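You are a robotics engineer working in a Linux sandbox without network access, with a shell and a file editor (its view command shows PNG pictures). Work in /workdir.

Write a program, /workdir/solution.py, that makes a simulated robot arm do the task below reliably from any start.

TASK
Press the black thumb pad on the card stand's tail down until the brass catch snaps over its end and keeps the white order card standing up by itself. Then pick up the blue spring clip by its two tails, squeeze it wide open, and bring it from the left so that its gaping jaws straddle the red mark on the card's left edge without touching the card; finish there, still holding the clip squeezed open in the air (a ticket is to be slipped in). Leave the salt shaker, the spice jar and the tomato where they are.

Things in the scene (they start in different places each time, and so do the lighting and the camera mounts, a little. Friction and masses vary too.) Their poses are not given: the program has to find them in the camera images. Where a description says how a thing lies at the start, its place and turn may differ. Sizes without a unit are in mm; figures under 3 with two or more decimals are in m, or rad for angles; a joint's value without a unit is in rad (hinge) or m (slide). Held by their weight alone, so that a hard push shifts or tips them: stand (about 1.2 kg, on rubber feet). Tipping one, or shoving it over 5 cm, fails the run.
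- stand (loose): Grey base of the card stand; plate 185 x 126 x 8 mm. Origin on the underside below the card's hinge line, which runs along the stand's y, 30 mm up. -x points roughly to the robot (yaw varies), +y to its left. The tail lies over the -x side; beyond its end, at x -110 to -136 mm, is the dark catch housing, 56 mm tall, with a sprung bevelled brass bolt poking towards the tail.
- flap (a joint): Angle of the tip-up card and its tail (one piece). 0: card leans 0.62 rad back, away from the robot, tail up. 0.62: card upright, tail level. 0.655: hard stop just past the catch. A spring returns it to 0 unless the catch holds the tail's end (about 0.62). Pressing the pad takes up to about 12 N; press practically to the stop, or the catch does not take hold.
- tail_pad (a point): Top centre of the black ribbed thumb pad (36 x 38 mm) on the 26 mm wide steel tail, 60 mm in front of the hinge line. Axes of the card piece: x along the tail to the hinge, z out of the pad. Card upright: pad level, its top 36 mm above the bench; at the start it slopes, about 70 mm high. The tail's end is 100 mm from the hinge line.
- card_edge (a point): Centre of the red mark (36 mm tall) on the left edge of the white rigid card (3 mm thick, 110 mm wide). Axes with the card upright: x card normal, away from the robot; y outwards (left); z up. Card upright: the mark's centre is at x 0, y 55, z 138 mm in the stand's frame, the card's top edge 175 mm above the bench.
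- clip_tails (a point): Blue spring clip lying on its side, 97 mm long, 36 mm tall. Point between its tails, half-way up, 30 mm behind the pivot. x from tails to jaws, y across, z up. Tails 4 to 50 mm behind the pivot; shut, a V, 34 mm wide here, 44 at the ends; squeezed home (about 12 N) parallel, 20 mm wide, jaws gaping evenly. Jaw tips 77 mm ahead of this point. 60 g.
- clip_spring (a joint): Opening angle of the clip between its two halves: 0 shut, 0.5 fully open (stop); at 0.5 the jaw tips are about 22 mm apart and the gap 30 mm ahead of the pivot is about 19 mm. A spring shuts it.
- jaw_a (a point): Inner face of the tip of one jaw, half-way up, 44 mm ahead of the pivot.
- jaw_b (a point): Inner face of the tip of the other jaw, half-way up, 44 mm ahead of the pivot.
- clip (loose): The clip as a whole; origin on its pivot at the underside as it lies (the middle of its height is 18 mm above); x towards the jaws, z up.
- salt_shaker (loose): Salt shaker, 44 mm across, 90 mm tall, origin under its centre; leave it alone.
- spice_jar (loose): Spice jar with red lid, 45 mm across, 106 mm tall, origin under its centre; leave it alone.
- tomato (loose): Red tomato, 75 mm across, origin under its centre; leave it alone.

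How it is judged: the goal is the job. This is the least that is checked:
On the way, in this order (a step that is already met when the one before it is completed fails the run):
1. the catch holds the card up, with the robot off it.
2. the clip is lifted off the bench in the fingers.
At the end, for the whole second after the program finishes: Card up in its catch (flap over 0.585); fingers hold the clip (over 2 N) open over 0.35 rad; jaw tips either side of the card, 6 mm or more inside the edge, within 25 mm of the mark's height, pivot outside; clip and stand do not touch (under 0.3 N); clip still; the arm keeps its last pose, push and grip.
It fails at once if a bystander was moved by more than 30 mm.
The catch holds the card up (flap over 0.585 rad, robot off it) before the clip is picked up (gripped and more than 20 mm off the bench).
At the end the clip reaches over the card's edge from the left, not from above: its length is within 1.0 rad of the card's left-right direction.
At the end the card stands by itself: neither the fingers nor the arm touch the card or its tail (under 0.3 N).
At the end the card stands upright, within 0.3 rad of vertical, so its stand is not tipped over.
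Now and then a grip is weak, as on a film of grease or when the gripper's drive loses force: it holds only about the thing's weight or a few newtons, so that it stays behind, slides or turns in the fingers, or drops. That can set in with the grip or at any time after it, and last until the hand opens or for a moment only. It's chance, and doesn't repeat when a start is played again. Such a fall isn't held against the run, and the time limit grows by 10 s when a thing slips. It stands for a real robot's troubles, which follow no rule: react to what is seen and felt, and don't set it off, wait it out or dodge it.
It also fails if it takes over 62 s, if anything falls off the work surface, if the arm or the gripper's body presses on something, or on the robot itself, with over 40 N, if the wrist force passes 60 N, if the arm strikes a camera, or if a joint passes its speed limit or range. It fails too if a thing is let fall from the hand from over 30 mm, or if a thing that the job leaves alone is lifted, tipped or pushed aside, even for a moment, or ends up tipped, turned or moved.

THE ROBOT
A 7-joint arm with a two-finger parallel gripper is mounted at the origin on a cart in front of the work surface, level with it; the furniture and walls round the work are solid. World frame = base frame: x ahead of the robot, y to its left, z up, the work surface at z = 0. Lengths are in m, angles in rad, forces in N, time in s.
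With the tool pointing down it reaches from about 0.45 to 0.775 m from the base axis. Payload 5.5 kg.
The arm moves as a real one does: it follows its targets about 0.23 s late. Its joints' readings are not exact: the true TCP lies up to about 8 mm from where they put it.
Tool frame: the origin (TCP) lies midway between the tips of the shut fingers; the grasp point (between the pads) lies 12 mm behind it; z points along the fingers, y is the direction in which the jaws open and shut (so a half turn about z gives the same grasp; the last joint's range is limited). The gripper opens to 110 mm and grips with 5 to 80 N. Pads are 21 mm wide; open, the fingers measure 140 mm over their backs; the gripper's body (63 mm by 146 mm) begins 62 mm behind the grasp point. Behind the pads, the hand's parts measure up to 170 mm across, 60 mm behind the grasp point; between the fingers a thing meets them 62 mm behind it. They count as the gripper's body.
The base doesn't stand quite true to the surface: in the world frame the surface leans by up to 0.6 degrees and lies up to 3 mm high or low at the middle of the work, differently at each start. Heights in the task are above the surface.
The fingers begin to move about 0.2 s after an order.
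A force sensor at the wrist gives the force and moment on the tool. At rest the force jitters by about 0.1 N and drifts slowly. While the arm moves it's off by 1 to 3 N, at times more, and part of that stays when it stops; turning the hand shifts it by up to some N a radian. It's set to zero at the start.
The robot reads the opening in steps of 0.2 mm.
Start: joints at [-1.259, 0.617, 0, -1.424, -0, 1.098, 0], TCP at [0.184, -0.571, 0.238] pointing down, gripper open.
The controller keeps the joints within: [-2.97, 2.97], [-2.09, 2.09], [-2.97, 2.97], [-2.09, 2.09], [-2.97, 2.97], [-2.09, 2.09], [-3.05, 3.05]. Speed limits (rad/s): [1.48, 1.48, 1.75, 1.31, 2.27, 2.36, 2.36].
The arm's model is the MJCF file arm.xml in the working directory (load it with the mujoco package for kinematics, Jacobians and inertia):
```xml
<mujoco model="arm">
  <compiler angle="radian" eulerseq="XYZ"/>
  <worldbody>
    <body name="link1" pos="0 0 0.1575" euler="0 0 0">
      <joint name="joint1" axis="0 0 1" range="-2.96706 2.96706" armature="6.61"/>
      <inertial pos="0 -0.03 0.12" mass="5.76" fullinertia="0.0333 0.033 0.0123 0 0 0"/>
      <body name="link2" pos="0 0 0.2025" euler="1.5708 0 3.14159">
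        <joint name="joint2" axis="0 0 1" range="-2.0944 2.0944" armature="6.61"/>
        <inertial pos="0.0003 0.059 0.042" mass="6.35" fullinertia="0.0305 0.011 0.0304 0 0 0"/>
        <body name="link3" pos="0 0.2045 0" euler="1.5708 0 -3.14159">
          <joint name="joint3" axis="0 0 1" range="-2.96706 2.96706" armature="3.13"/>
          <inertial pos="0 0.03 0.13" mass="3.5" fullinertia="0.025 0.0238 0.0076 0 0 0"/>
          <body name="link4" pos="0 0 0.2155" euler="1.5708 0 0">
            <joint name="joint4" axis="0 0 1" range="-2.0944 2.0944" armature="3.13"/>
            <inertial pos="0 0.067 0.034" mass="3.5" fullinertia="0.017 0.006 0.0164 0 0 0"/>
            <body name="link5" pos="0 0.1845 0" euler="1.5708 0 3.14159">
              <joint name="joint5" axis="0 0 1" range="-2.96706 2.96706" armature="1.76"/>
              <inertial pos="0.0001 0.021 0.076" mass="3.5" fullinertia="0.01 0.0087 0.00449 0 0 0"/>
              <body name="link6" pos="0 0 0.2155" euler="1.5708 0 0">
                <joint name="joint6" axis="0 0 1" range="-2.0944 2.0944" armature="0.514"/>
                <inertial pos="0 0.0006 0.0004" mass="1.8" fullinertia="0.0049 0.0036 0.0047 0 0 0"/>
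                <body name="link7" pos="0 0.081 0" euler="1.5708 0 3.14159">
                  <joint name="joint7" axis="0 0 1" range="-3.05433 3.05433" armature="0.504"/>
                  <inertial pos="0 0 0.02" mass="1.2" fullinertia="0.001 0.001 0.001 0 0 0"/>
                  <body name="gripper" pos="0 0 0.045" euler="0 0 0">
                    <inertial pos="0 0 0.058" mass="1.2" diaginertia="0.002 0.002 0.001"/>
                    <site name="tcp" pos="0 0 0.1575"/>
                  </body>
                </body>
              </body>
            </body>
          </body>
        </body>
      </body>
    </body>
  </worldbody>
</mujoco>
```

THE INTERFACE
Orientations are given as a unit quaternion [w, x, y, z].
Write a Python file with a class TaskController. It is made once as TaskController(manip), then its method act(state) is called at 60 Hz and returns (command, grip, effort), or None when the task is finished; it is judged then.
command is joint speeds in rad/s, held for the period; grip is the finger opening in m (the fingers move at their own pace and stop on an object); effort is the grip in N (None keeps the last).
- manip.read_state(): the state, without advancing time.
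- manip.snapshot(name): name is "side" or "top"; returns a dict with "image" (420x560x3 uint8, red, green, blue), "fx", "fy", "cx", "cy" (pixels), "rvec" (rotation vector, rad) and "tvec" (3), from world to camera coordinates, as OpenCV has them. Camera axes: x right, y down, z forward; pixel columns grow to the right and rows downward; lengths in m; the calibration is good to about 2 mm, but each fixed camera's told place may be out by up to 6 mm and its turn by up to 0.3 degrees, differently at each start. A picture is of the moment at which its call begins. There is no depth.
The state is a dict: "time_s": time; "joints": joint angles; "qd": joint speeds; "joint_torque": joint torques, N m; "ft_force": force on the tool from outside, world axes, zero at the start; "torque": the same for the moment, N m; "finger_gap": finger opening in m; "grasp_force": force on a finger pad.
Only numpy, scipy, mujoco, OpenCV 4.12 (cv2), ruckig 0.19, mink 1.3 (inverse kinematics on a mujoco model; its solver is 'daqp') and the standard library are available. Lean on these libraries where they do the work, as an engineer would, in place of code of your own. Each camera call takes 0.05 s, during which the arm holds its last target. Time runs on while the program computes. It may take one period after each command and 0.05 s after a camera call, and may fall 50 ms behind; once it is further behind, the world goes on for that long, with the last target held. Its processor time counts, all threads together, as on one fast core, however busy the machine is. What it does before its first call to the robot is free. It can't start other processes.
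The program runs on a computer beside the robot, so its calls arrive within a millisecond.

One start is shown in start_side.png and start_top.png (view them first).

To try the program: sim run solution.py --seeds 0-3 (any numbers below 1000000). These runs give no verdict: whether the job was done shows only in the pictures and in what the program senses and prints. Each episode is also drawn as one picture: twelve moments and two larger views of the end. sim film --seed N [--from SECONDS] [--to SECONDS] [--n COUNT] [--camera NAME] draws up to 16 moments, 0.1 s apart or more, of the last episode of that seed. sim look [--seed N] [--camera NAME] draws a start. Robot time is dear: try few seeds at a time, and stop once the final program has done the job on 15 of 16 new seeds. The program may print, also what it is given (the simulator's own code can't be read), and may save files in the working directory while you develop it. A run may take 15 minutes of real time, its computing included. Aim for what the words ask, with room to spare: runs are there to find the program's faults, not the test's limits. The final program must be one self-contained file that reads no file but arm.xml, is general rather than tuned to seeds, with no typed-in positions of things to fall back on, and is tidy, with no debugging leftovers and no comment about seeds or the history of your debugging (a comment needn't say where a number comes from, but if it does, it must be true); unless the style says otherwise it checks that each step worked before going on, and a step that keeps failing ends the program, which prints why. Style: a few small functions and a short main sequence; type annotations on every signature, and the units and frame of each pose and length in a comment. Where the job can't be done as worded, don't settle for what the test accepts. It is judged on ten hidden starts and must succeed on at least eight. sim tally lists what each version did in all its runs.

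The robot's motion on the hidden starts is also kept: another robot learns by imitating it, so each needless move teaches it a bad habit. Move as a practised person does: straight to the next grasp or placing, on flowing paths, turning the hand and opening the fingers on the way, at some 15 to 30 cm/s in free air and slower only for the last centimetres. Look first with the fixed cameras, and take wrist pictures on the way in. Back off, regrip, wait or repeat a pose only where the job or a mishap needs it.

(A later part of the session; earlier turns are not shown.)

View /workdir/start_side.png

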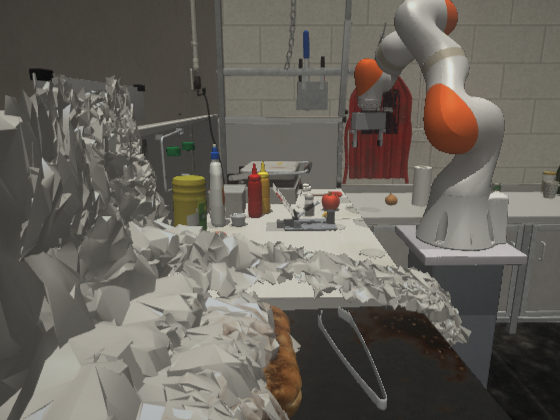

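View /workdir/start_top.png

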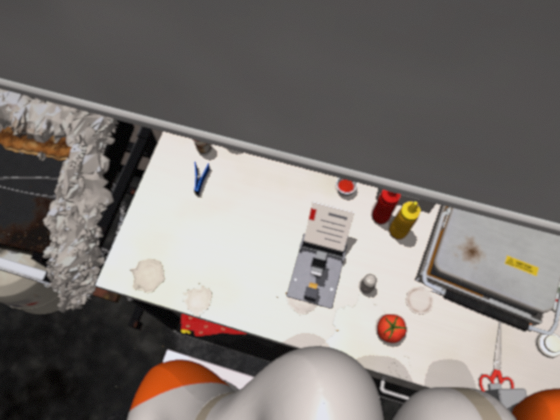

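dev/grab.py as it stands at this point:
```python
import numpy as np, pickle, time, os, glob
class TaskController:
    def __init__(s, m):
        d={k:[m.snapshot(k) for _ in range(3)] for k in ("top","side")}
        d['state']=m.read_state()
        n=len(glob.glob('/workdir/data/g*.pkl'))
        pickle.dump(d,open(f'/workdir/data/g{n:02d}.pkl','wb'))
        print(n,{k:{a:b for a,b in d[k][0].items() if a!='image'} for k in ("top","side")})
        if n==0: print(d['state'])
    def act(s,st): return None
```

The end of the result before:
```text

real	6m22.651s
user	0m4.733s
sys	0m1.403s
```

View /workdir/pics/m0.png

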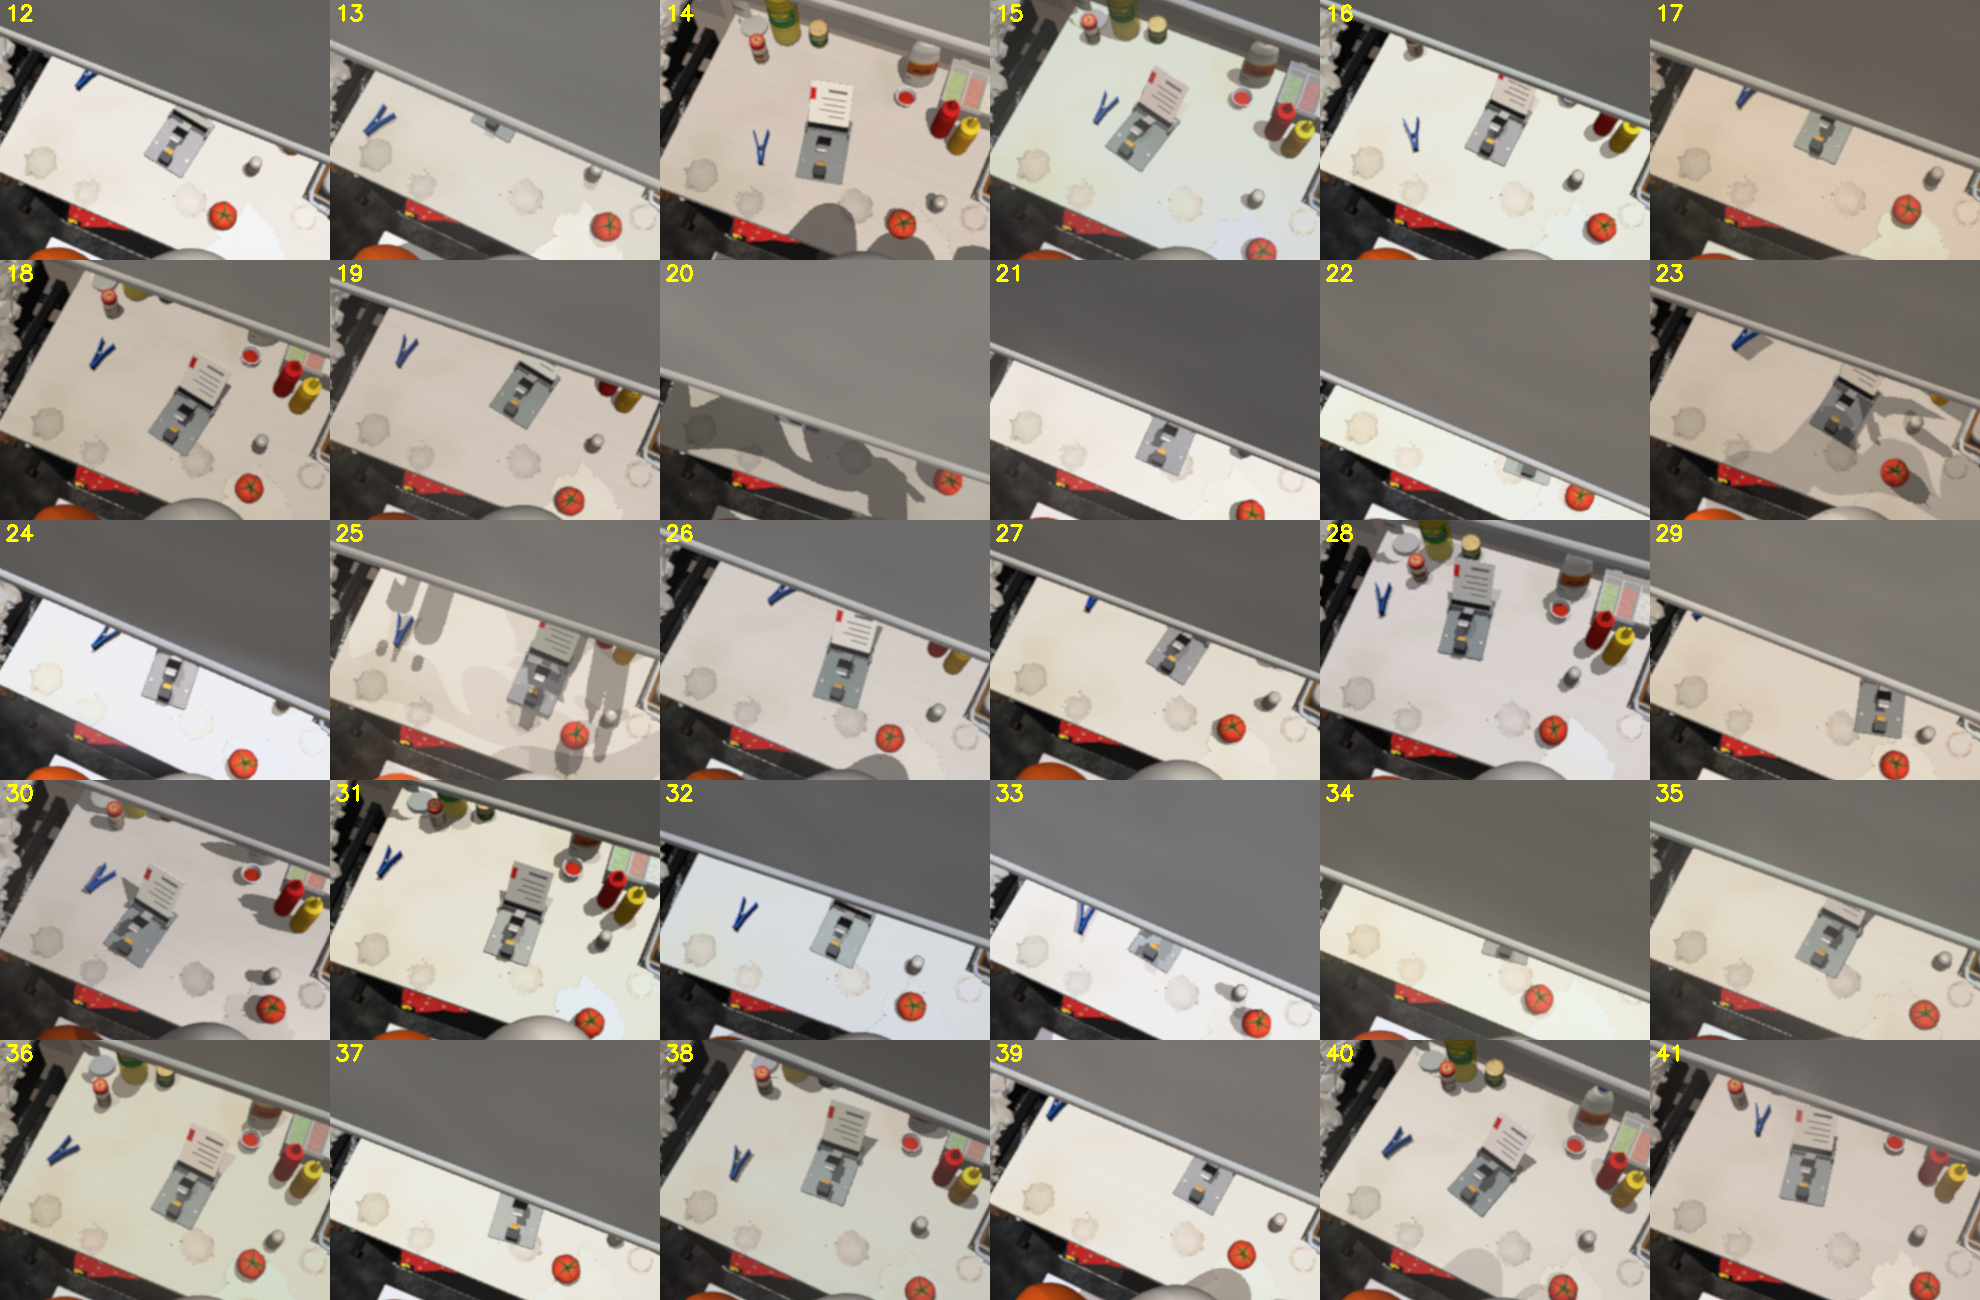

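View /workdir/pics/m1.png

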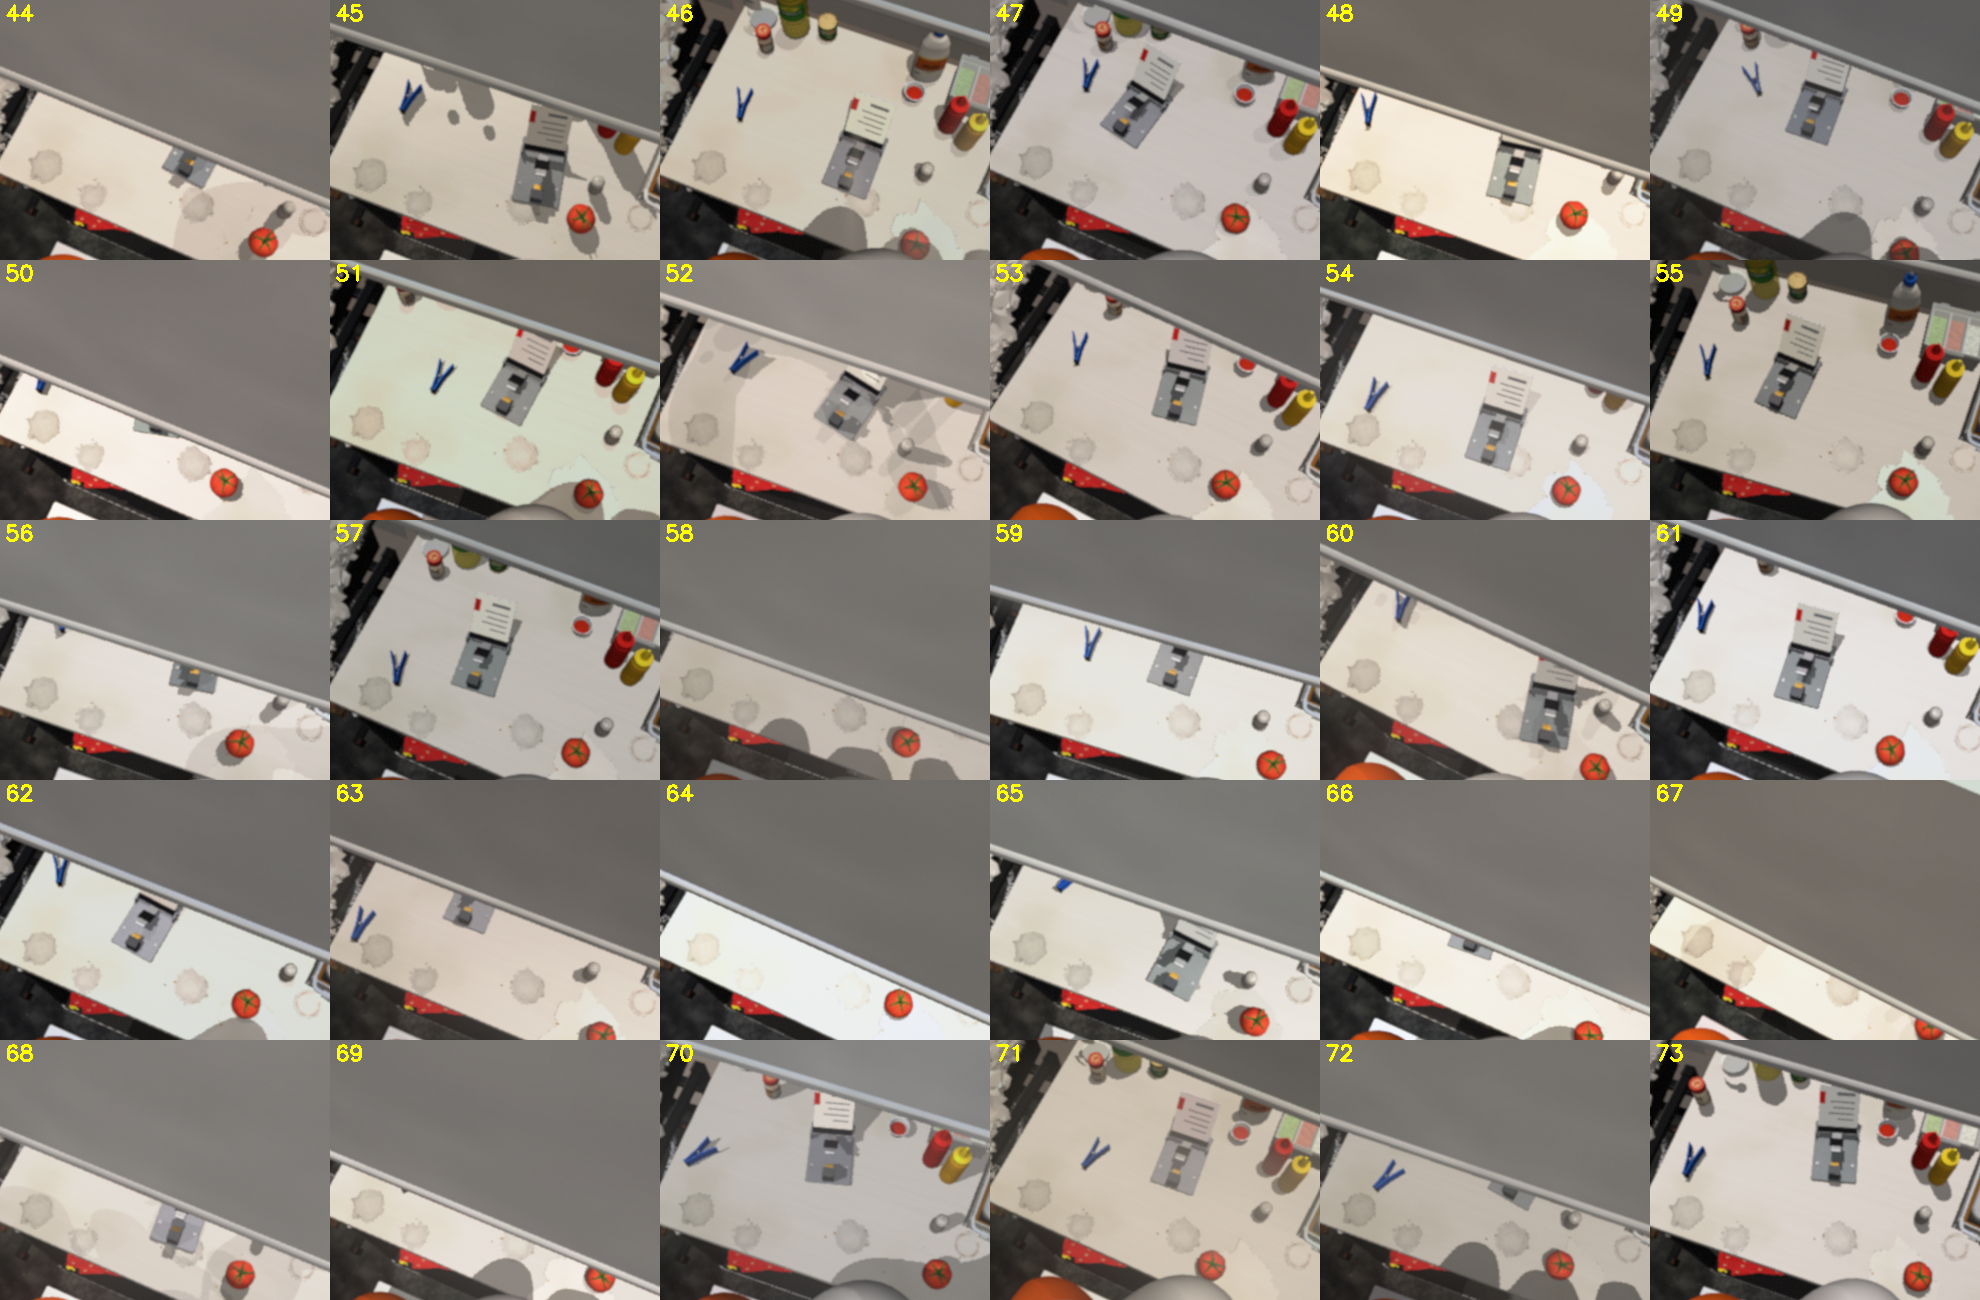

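```bash
cd /workdir; S="20 21 22 34 37 44 58 64 66 67 68 69 29 56 50 65"; for s in $S; do f=$(sim look --seed $s --camera side | awk '{print $2}'); mv $f looks/side_$s.png; done; python -c "
import cv2,numpy as np
S='$S'.split()
ims=[cv2.resize(cv2.imread(f'looks/side_{s}.png')[180:310,210:375],None,fx=3,fy=3,interpolation=cv2.INTER_NEAREST) for s in S]
for s,m in zip(S,ims): cv2.putText(m,s,(5,20),0,0.7,(0,255,255),2)
cv2.imwrite(f'pics/m0.png',np.vstack([np.hstack(ims[i*4:i*4+4]) for i in range(4)]))"
```

View /workdir/pics/m0.png

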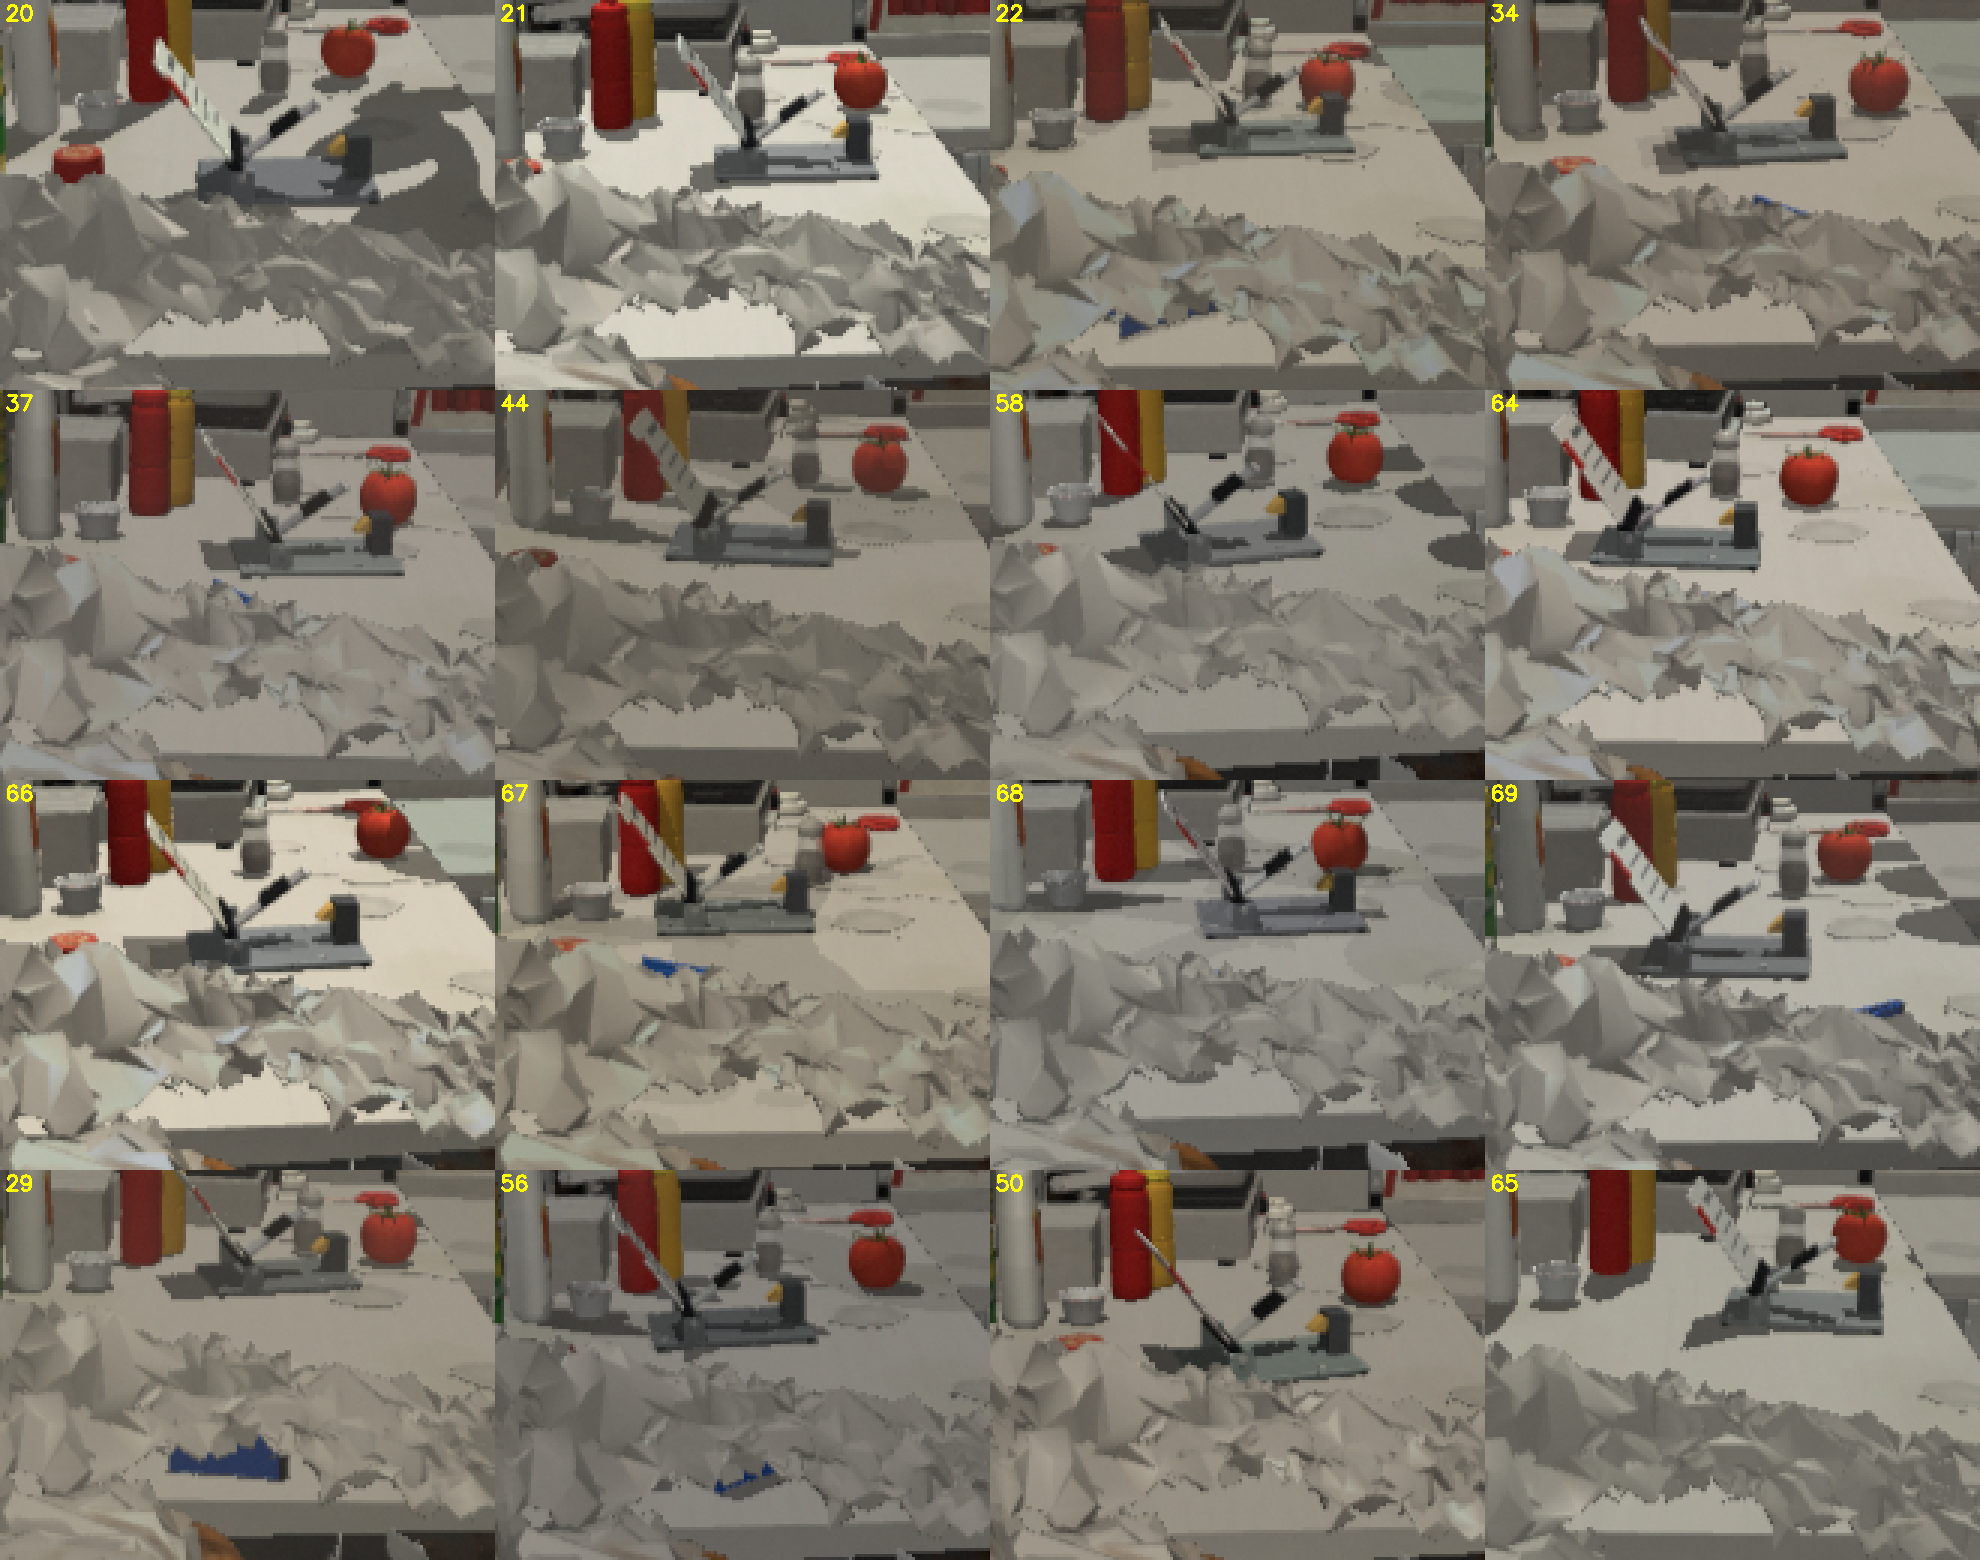

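```bash
cd /workdir; sim film --seed 9 --n 1 ; sim film --seed 9 --n 1 --camera foo; cat > dev/v2.py <<'E'
import pickle,cv2,numpy as np
D=[pickle.load(open(f'data/g{n:02d}.pkl','rb')) for n in range(12)]
def avg(d,k): return np.mean([x['image'] for x in d[k]],0).astype('uint8')
o=[]
for n,(u,v) in ((9,(245,180)),(7,(270,180))):
    o.append(cv2.resize(avg(D[n],'side')[v:v+70,u-10:u+85],None,fx=10,fy=10,interpolation=cv2.INTER_NEAREST))
p=[]
for n,(u,v) in ((9,(235,150)),(5,(255,180))):
    p.append(cv2.resize(avg(D[n],'top')[v:v+130,u:u+95],None,fx=10,fy=10,interpolation=cv2.INTER_NEAREST))
cv2.imwrite('pics/a.png',np.vstack([np.hstack(o),np.hstack(p)])[...,::-1])
E
python dev/v2.py; ls pics
```

View /workdir/pics/a.png

```text
picture: /workdir/pics/part_0_9.png
a.png
b.png
look_1.png
look_2.png
look_3.png
look_4.png
look_5.png
m0.png
m1.png
part_0_9.png
refused: cameras: side, top
```

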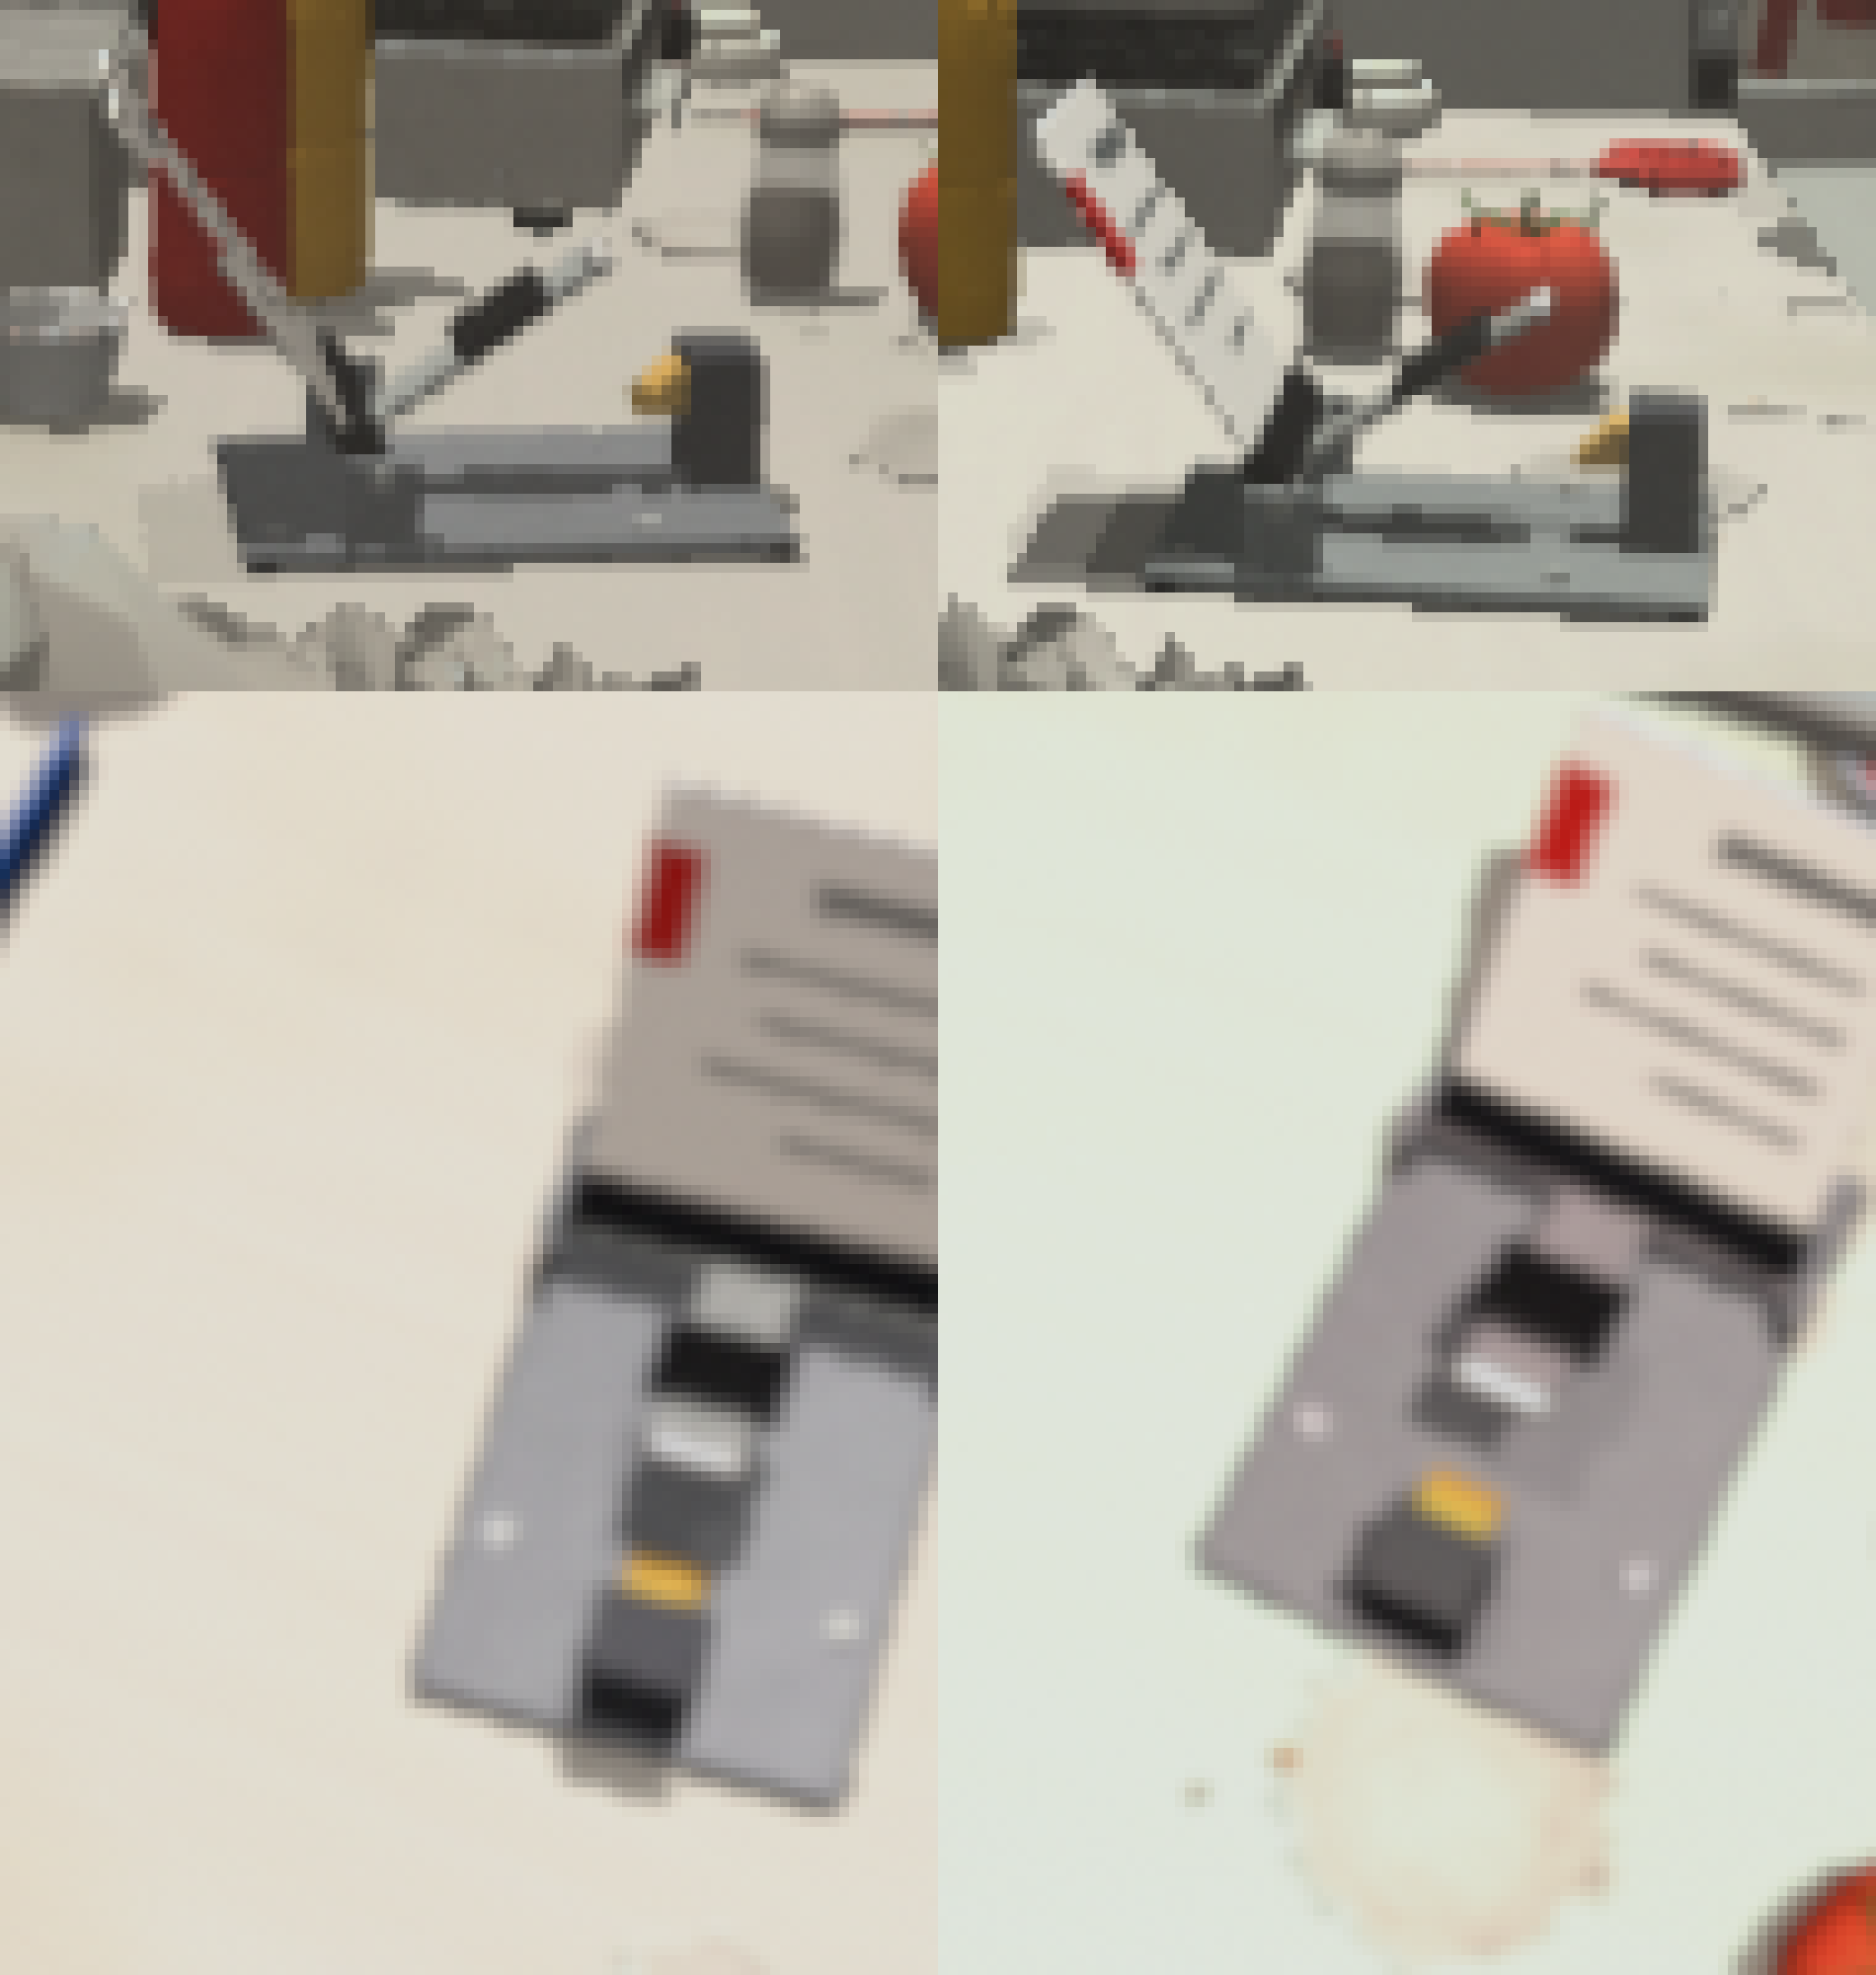

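```bash
cd /workdir; cat > dev/grab.py <<'E'
import pickle
class TaskController:
    def __init__(s, m):
        d={k:[m.snapshot(k)] for k in ("top","side")}
        pickle.dump(d,open('/workdir/data/new_%.6f.pkl'%d['top'][0]['tvec'][0],'wb'))
    def act(s,st): return None
E
sim run dev/grab.py --seeds 13,20,21,22,23,25,28,29,34,37,41,44,47,50,52,56,58,64,65,66,67,68,69,70 | grep -c ran
cat > dev/name.py <<'E'
import pickle,glob,cv2,os,numpy as np
L={int(f.split('_')[1][:-4]):cv2.imread(f)[...,::-1].astype(float) for f in glob.glob('looks/top_*')}
for f in glob.glob('data/new_*'):
    im=pickle.load(open(f,'rb'))['top'][0]['image']
    s=min(L,key=lambda k:np.abs(L[k]-im).mean()); print(s,np.abs(L[s]-im).mean()); os.rename(f,f'data/g{s:02d}.pkl')
E
python dev/name.py
```

View /workdir/pics/part_0_9.png

```text
24
29 0.0
44 0.0
23 0.0
34 0.0
20 0.0
41 0.0
47 0.0
28 0.0
56 0.0
37 0.0
25 0.0
52 0.0
70 0.0
66 0.0
64 0.0
13 0.0
50 0.0
65 0.0
21 0.0
69 0.0
68 0.0
58 0.0
67 0.0
22 0.0
```

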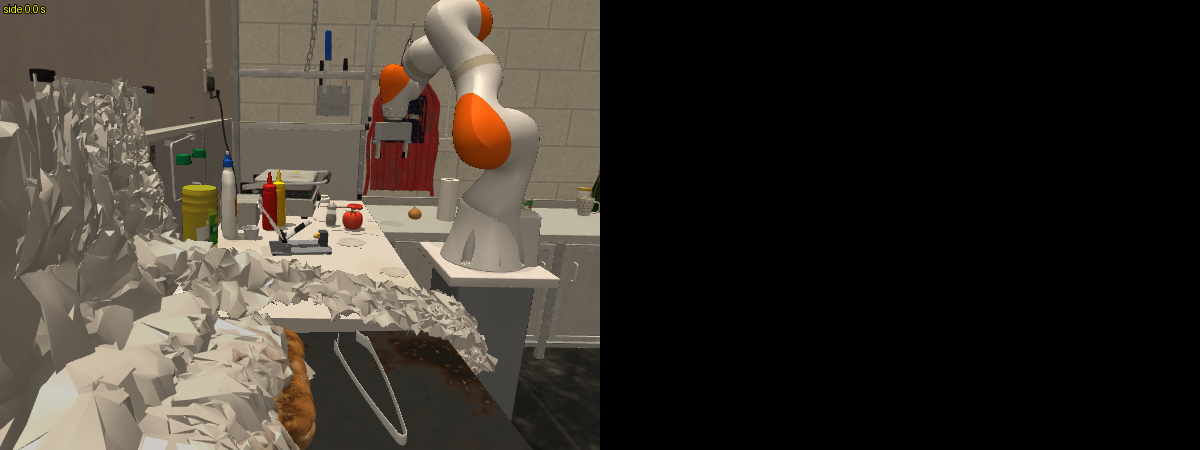

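```bash
cd /workdir; cat > dev/per.py <<'E'
import pickle,cv2,numpy as np,glob,time
from scipy.optimize import least_squares
from scipy.spatial.transform import Rotation as Rot
cv2.setNumThreads(1)
def load(n): 
    d=pickle.load(open(f'/workdir/data/g{n:02d}.pkl','rb')); return View(d['top'][0]),View(d['side'][0])
SEEDS=sorted(int(f[-6:-4]) for f in glob.glob('/workdir/data/g*.pkl'))
class View:
    def __init__(s,c):
        s.rgb=c['image'].astype(np.float32); s.R=cv2.Rodrigues(c['rvec'])[0]; s.eye=-s.R.T@c['tvec']
        s.f=np.array([c['fx'],c['fy']]); s.c=np.array([c['cx'],c['cy']])
    def project(s,P):
        Q=(P-s.eye)@s.R.T; return Q[...,:2]/Q[...,2:]*s.f+s.c
    def back(s,uv,z):
        d=np.append((uv-s.c)/s.f,1)@s.R; return s.eye+d*(z-s.eye[2])/d[2]
    def sample(s,img,P):
        uv=s.project(P).astype(np.float32); return cv2.remap(img,uv,None,cv2.INTER_LINEAR)
def shelf(top):
    xs=np.arange(0.34,1.0,0.002); ys=np.arange(-0.3,0.65,0.005)
    P=np.stack(np.broadcast_arrays(xs[:,None],ys[None],0.),-1)
    g=top.sample(top.rgb.mean(2),P)
    e=np.abs(np.diff(g,axis=1)).mean(1)
    return xs,e
CORN=np.array([[i,j,k] for i in(0,1) for j in(0,1) for k in(0,1)])
FACES=np.array([[0,1,3,2],[4,5,7,6],[0,1,5,4],[2,3,7,6],[0,2,6,4],[1,3,7,5]])
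def box(x0,x1,y0,y1,z0,z1): return np.where(CORN,[x1,y1,z1],[x0,y0,z0])*1e-3
G=dict(px0=-145,pz0=1,pz1=9,hw=16,hz=56,hx0=-136,hx1=-110,bx=-95,bz0=35,bz1=50,bw=11,padz0=-3,padz1=6,padl=18,padw=19,tz=3,tend=-100,holdx=5,holdz=18,holdz0=-3,holdw=55,chx=12,chz=36,chy=57,mw=13,cz=145)
def stand(flap,G=G):
    g=type('g',(),G)
    R=Rot.from_rotvec([0,0.62-flap,0]).as_matrix(); F=lambda b:b@R.T+[0,0,0.03]
    bolt=box(g.hx1,g.bx,-g.bw,g.bw,g.bz0,g.bz1); bolt[[5,7],0]=(g.hx1+3)*1e-3
    grey=(150,150,155);dark=(85,85,88);black=(35,35,35)
    return [(box(g.px0,g.px0+185,-63,63,g.pz0,g.pz1),grey),
      (box(-g.chx,g.chx,-63,-g.chy,g.pz1,g.chz),(130,130,135)),
      (F(box(-1.5,1.5,-55,55,0,g.cz)),(225,220,215)),
      (F(box(-1.7,1.7,55-g.mw,55.2,90,126)),(190,30,30)),
      (F(box(-g.holdx,g.holdx,-g.holdw,g.holdw,g.holdz0,g.holdz)),black),
      (F(box(g.tend,-g.holdx,-13,13,-g.tz,g.tz)),(185,185,185)),
      (F(box(-60-g.padl,-60+g.padl,-g.padw,g.padw,g.padz0,g.padz1)),black),
      (box(-g.chx,g.chx,g.chy,63,g.pz1,g.chz),(130,130,135)),
      (bolt,(235,175,70)),
      (box(g.hx0,g.hx1,-g.hw,g.hw,g.pz1,g.hz),dark)]
def place(parts,x,y,yaw):
    R=Rot.from_rotvec([0,0,yaw]).as_matrix()
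    return np.array([b for b,_ in parts])@R.T+[x,y,0]
SS=4
def render(v,corners,cols,lo,size,shift=(0,0)):
    img=np.full((size[1]*SS,size[0]*SS,3),225,np.uint8)
    px=np.round(((v.project(corners)+shift-lo+0.5)*SS-0.5)*16).astype(np.int32)
    q=corners[:,FACES]; mid=q.mean(2)
    n=np.cross(q[:,:,1]-q[:,:,0],q[:,:,3]-q[:,:,0]); n/=np.linalg.norm(n,axis=2,keepdims=True)
    n*=np.sign((n*(mid-corners.mean(1,keepdims=True))).sum(2,keepdims=True))
    sh=0.55+0.45*np.clip(n[...,2],0,1)**0.5
    for b,f in zip(*np.nonzero((n*(v.eye-mid)).sum(2)>0)):
        cv2.fillConvexPoly(img,px[b,FACES[f]],(cols[b]*sh[b,f]).tolist(),cv2.LINE_8,4)
    return cv2.resize(img,tuple(size),interpolation=cv2.INTER_AREA).astype(np.float32)
def edges(rgb,blur):
    l=np.log(cv2.GaussianBlur(rgb,(0,0),blur)+40)
    ch=np.dstack([l.mean(2),0.7*(l[...,0]-l[...,2])])
    return np.dstack([cv2.Sobel(ch,-1,1,0),cv2.Sobel(ch,-1,0,1)])/8
def bolts(side):
    hsv=cv2.cvtColor(side.rgb/255,cv2.COLOR_RGB2HSV)
    m=((np.abs(hsv[...,0]-38)<12)&(hsv[...,1]>0.4)&(hsv[...,2]>0.25)).astype(np.uint8)
    n,_,st,cen=cv2.connectedComponentsWithStats(m)
    P=[side.back(c,0.042) for s,c in zip(st[1:],cen[1:]) if 3<=s[4]<=60]
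    return [p for p in P if 0.35<p[0]<0.7 and abs(p[1])<0.3]
class Patch:
    def __init__(s,v,corners,blur,xlim=None,m=8):
        uv=v.project(corners).reshape(-1,2); s.v=v; s.lo=np.floor(uv.min(0)-m).astype(int); s.size=np.ceil(uv.max(0)+m).astype(int)-s.lo
        s.crop=v.rgb[s.lo[1]:s.lo[1]+s.size[1],s.lo[0]:s.lo[0]+s.size[0]]
        s.E=edges(s.crop,0.7); s.blur=blur
        s.w=np.ones(s.E.shape[:2],np.float32)
        if xlim is not None:
            U,V=np.meshgrid(np.arange(s.size[0])+s.lo[0],np.arange(s.size[1])+s.lo[1])
            d=np.dstack([(U-v.c[0])/v.f[0],(V-v.c[1])/v.f[1],U*0+1])@v.R
            s.w=(v.eye[0]-d[...,0]*v.eye[2]/d[...,2]<xlim-0.004).astype(np.float32)
    def model(s,corners,cols,shift): return edges(render(s.v,corners,cols,s.lo,s.size,shift),s.blur)
    def res(s,corners,cols,shift): return ((s.model(corners,cols,shift)-s.E)*s.w[...,None])
def gn(fun,p,steps,prior,iters=8,c=0.06,wt=1/0.15):
    p=np.array(p,float); p0=prior[0]; ps=prior[1]
    for it in range(iters):
        r=fun(p)
        if it%2==0: J=np.stack([(fun(p+e)-fun(p-e))/(2*h) for h,e in zip(steps,np.diag(steps))],-1)
        w=wt**2/(1+(r**2).sum(1)/c**2)
        Jw=(J*w[:,None,None]).reshape(-1,len(p))
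        H=Jw.T@J.reshape(-1,len(p))+np.diag(ps**-2.)
        p-=np.linalg.solve(H,Jw.T@r.ravel()+(p-p0)/ps**2)*1.3
    return p,np.linalg.inv(H)
E
cat > dev/t1.py <<'E'
from per import *
for n in SEEDS:
    t,s=load(n); xs,e=shelf(t)
    i=np.argmax(e<1.0)
    print(n,np.round(bolts(s),3).tolist(),round(xs[i],3),np.round(e[max(i-5,0):i+8],1),e[:i-5].min().round(1))
E
cd dev; python t1.py
```

```text
0 [[0.437, -0.017, 0.042]] 0.638 [6.6 6.2 4.8 3.2 1.7 0.9 0.8 0.8 0.9 0.8 0.8 0.7 0.6] 4.4
1 [[0.54, 0.058, 0.042]] 0.54 [5.1 3.6 1.5 1.2 1.1 0.9 1.  0.9 0.6 0.5 0.5 0.4 0.4] 3.7
2 [[0.438, 0.067, 0.042]] 0.67 [6.1 5.1 3.2 1.9 1.4 1.  0.8 0.8 0.7 0.6 0.5 0.6 0.9] 4.6
3 [[0.523, -0.001, 0.042]] 0.512 [4.  2.4 1.5 1.1 1.1 0.8 0.6 0.5 0.5 0.8 1.5 2.6 2.8] 4.5
4 [[0.506, -0.08, 0.042]] 0.52 [6.7 4.7 2.8 1.8 1.2 0.9 1.  1.1 0.9 0.5 0.4 0.4 0.4] 4.1
5 [[0.451, -0.104, 0.042]] 0.73 [2.7 1.5 1.2 1.  1.  0.9 0.8 0.6 0.6 0.8 1.1 1.5 1.5] 3.7
6 [[0.627, -0.198, 0.042], [0.476, -0.12, 0.042]] 0.646 [2.4 1.4 1.2 1.  1.1 0.9 0.8 0.5 0.5 0.6 0.9 1.3 1.9] 3.4
7 [[0.402, -0.053, 0.042]] 0.514 [6.6 4.9 3.2 2.3 1.1 1.  0.7 1.1 0.7 0.6 0.4 0.4 0.4] 4.2
8 [[0.525, -0.031, 0.042], [0.697, 0.015, 0.042]] 0.814 [7.9 6.4 4.7 3.4 1.3 0.8 0.7 1.  0.9 0.7 1.  0.9 0.8] 3.8
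9 [[0.509, -0.031, 0.042]] 0.848 [7.8 6.1 4.5 2.8 1.3 0.8 0.8 1.2 0.9 1.  1.1 0.8 0.7] 3.9
10 [[0.5, -0.017, 0.042]] 0.592 [5.4 4.1 2.9 1.6 1.3 0.8 0.7 0.8 0.6 0.5 0.6 0.9 1.3] 3.6
11 [[0.453, -0.116, 0.042]] 0.852 [6.  4.3 3.1 1.9 1.  0.6 0.5 0.5 0.5 0.6 0.6 0.6 0.5] 4.2
13 [[0.541, 0.017, 0.042]] 0.552 [5.8 5.5 4.3 2.6 1.2 0.8 0.9 1.  0.9 0.8 0.6 0.5 0.5] 2.7
20 [[0.454, 0.036, 0.042]] 0.43 [5.7 4.6 3.2 1.8 1.1 0.7 0.7 0.6 0.6 0.5 0.4 0.5 0.7] 4.1
21 [[0.384, -0.088, 0.042]] 0.5 [5.9 4.6 2.7 1.4 1.1 0.9 0.7 0.5 0.5 0.9 2.  3.  3.4] 3.5
22 [[0.403, -0.177, 0.042]] 0.412 [6.8 4.6 2.3 1.3 1.  0.8 0.6 0.6 1.1 1.9 2.8 2.8 2.4] 4.2
23 [[0.628, -0.237, 0.042], [0.463, -0.091, 0.042]] 0.652 [5.  3.9 2.2 1.3 1.  0.8 0.8 0.7 0.7 0.5 0.4 0.5 1. ] 4.2
25 [[0.438, -0.141, 0.042]] 0.658 [6.  5.4 3.5 2.7 1.4 0.9 0.6 0.6 0.6 0.5 0.5 0.5 0.5] 4.3
28 [[0.538, 0.067, 0.042]] 0.924 [2.2 2.  1.9 1.5 1.  0.7 0.6 0.5 0.5 0.5 0.6 0.7 1. ] 2.1
29 [[0.437, -0.202, 0.042]] 0.54 [3.8 2.3 1.6 1.1 1.1 0.9 0.7 0.5 0.6 0.8 1.1 1.4 2.1] 4.1
34 [[0.441, -0.085, 0.042]] 0.452 [5.3 4.1 2.1 1.4 1.1 1.  0.7 0.5 0.4 0.4 0.7 1.3 2.2] 3.6
37 [[0.41, -0.108, 0.042]] 0.51 [4.7 2.3 1.5 1.2 1.1 0.8 0.6 0.5 0.6 1.1 1.8 2.5 2.5] 4.9
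41 [[0.495, -0.019, 0.042]] 0.756 [5.4 5.1 3.8 2.9 2.1 1.  0.8 0.7 0.8 0.8 0.8 0.6 0.7] 3.4
44 [[0.472, -0.08, 0.042]] 0.518 [5.8 5.1 3.8 2.2 1.2 0.8 0.8 0.6 0.6 0.5 0.5 0.7 1.2] 4.0
47 [[0.503, 0.13, 0.042]] 0.848 [5.6 4.9 3.4 2.4 1.2 0.7 0.5 0.5 0.6 0.7 0.8 0.8 0.8] 3.3
50 [[0.621, -0.206, 0.042], [0.447, 0.014, 0.042]] 0.438 [7.  4.  2.2 1.2 1.  0.8 0.7 0.5 0.5 1.3 2.2 3.1 3. ] 6.6
52 [[0.475, -0.064, 0.042]] 0.64 [4.2 4.4 3.  2.3 1.1 0.8 0.9 0.7 0.7 0.8 0.7 0.6 0.5] 4.5
56 [[0.493, -0.094, 0.042]] 0.53 [7.  4.8 3.9 1.6 1.5 0.8 0.7 0.6 0.6 0.5 0.4 0.8 1.2] 4.2
58 [[0.485, -0.025, 0.042]] 0.44 [3.6 3.3 2.5 2.2 1.2 0.9 0.8 0.6 0.5 0.4 0.7 0.9 1.5] 3.2
64 [[0.504, -0.038, 0.042]] 0.466 [4.2 2.6 1.5 1.3 1.2 0.8 0.5 0.5 0.5 0.9 1.8 2.5 2.8] 3.8
65 [[0.365, -0.13, 0.042]] 0.548 [6.9 4.8 3.8 1.9 1.5 0.9 0.8 0.9 0.7 0.6 0.5 0.4 0.7] 5.3
66 [[0.635, -0.216, 0.042], [0.45, 0.018, 0.042]] 0.442 [6.5 4.8 2.9 1.5 1.1 0.9 0.7 0.5 0.8 1.6 2.4 3.  2.8] 4.5
67 [[0.619, -0.17, 0.042], [0.484, -0.143, 0.042]] 0.412 [5.1 4.8 3.2 2.7 1.6 0.7 0.6 0.6 0.5 0.5 0.8 1.1 1. ] 4.2
68 [[0.408, -0.077, 0.042]] 0.492 [5.3 5.1 3.7 2.4 1.  0.7 0.6 0.5 0.5 0.5 0.6 1.2 1.8] 4.1
69 [[0.499, 0.001, 0.042]] 0.404 [7.2 6.3 4.8 2.5 1.1 1.  0.8 0.6 0.5 0.7 1.2 2.4 2.8] 4.0
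70 [[0.537, -0.008, 0.042]] 0.78 [6.5 5.3 4.  2.6 1.4 0.7 0.7 0.7 0.7 0.9 0.7 0.8 0.6] 3.1
```

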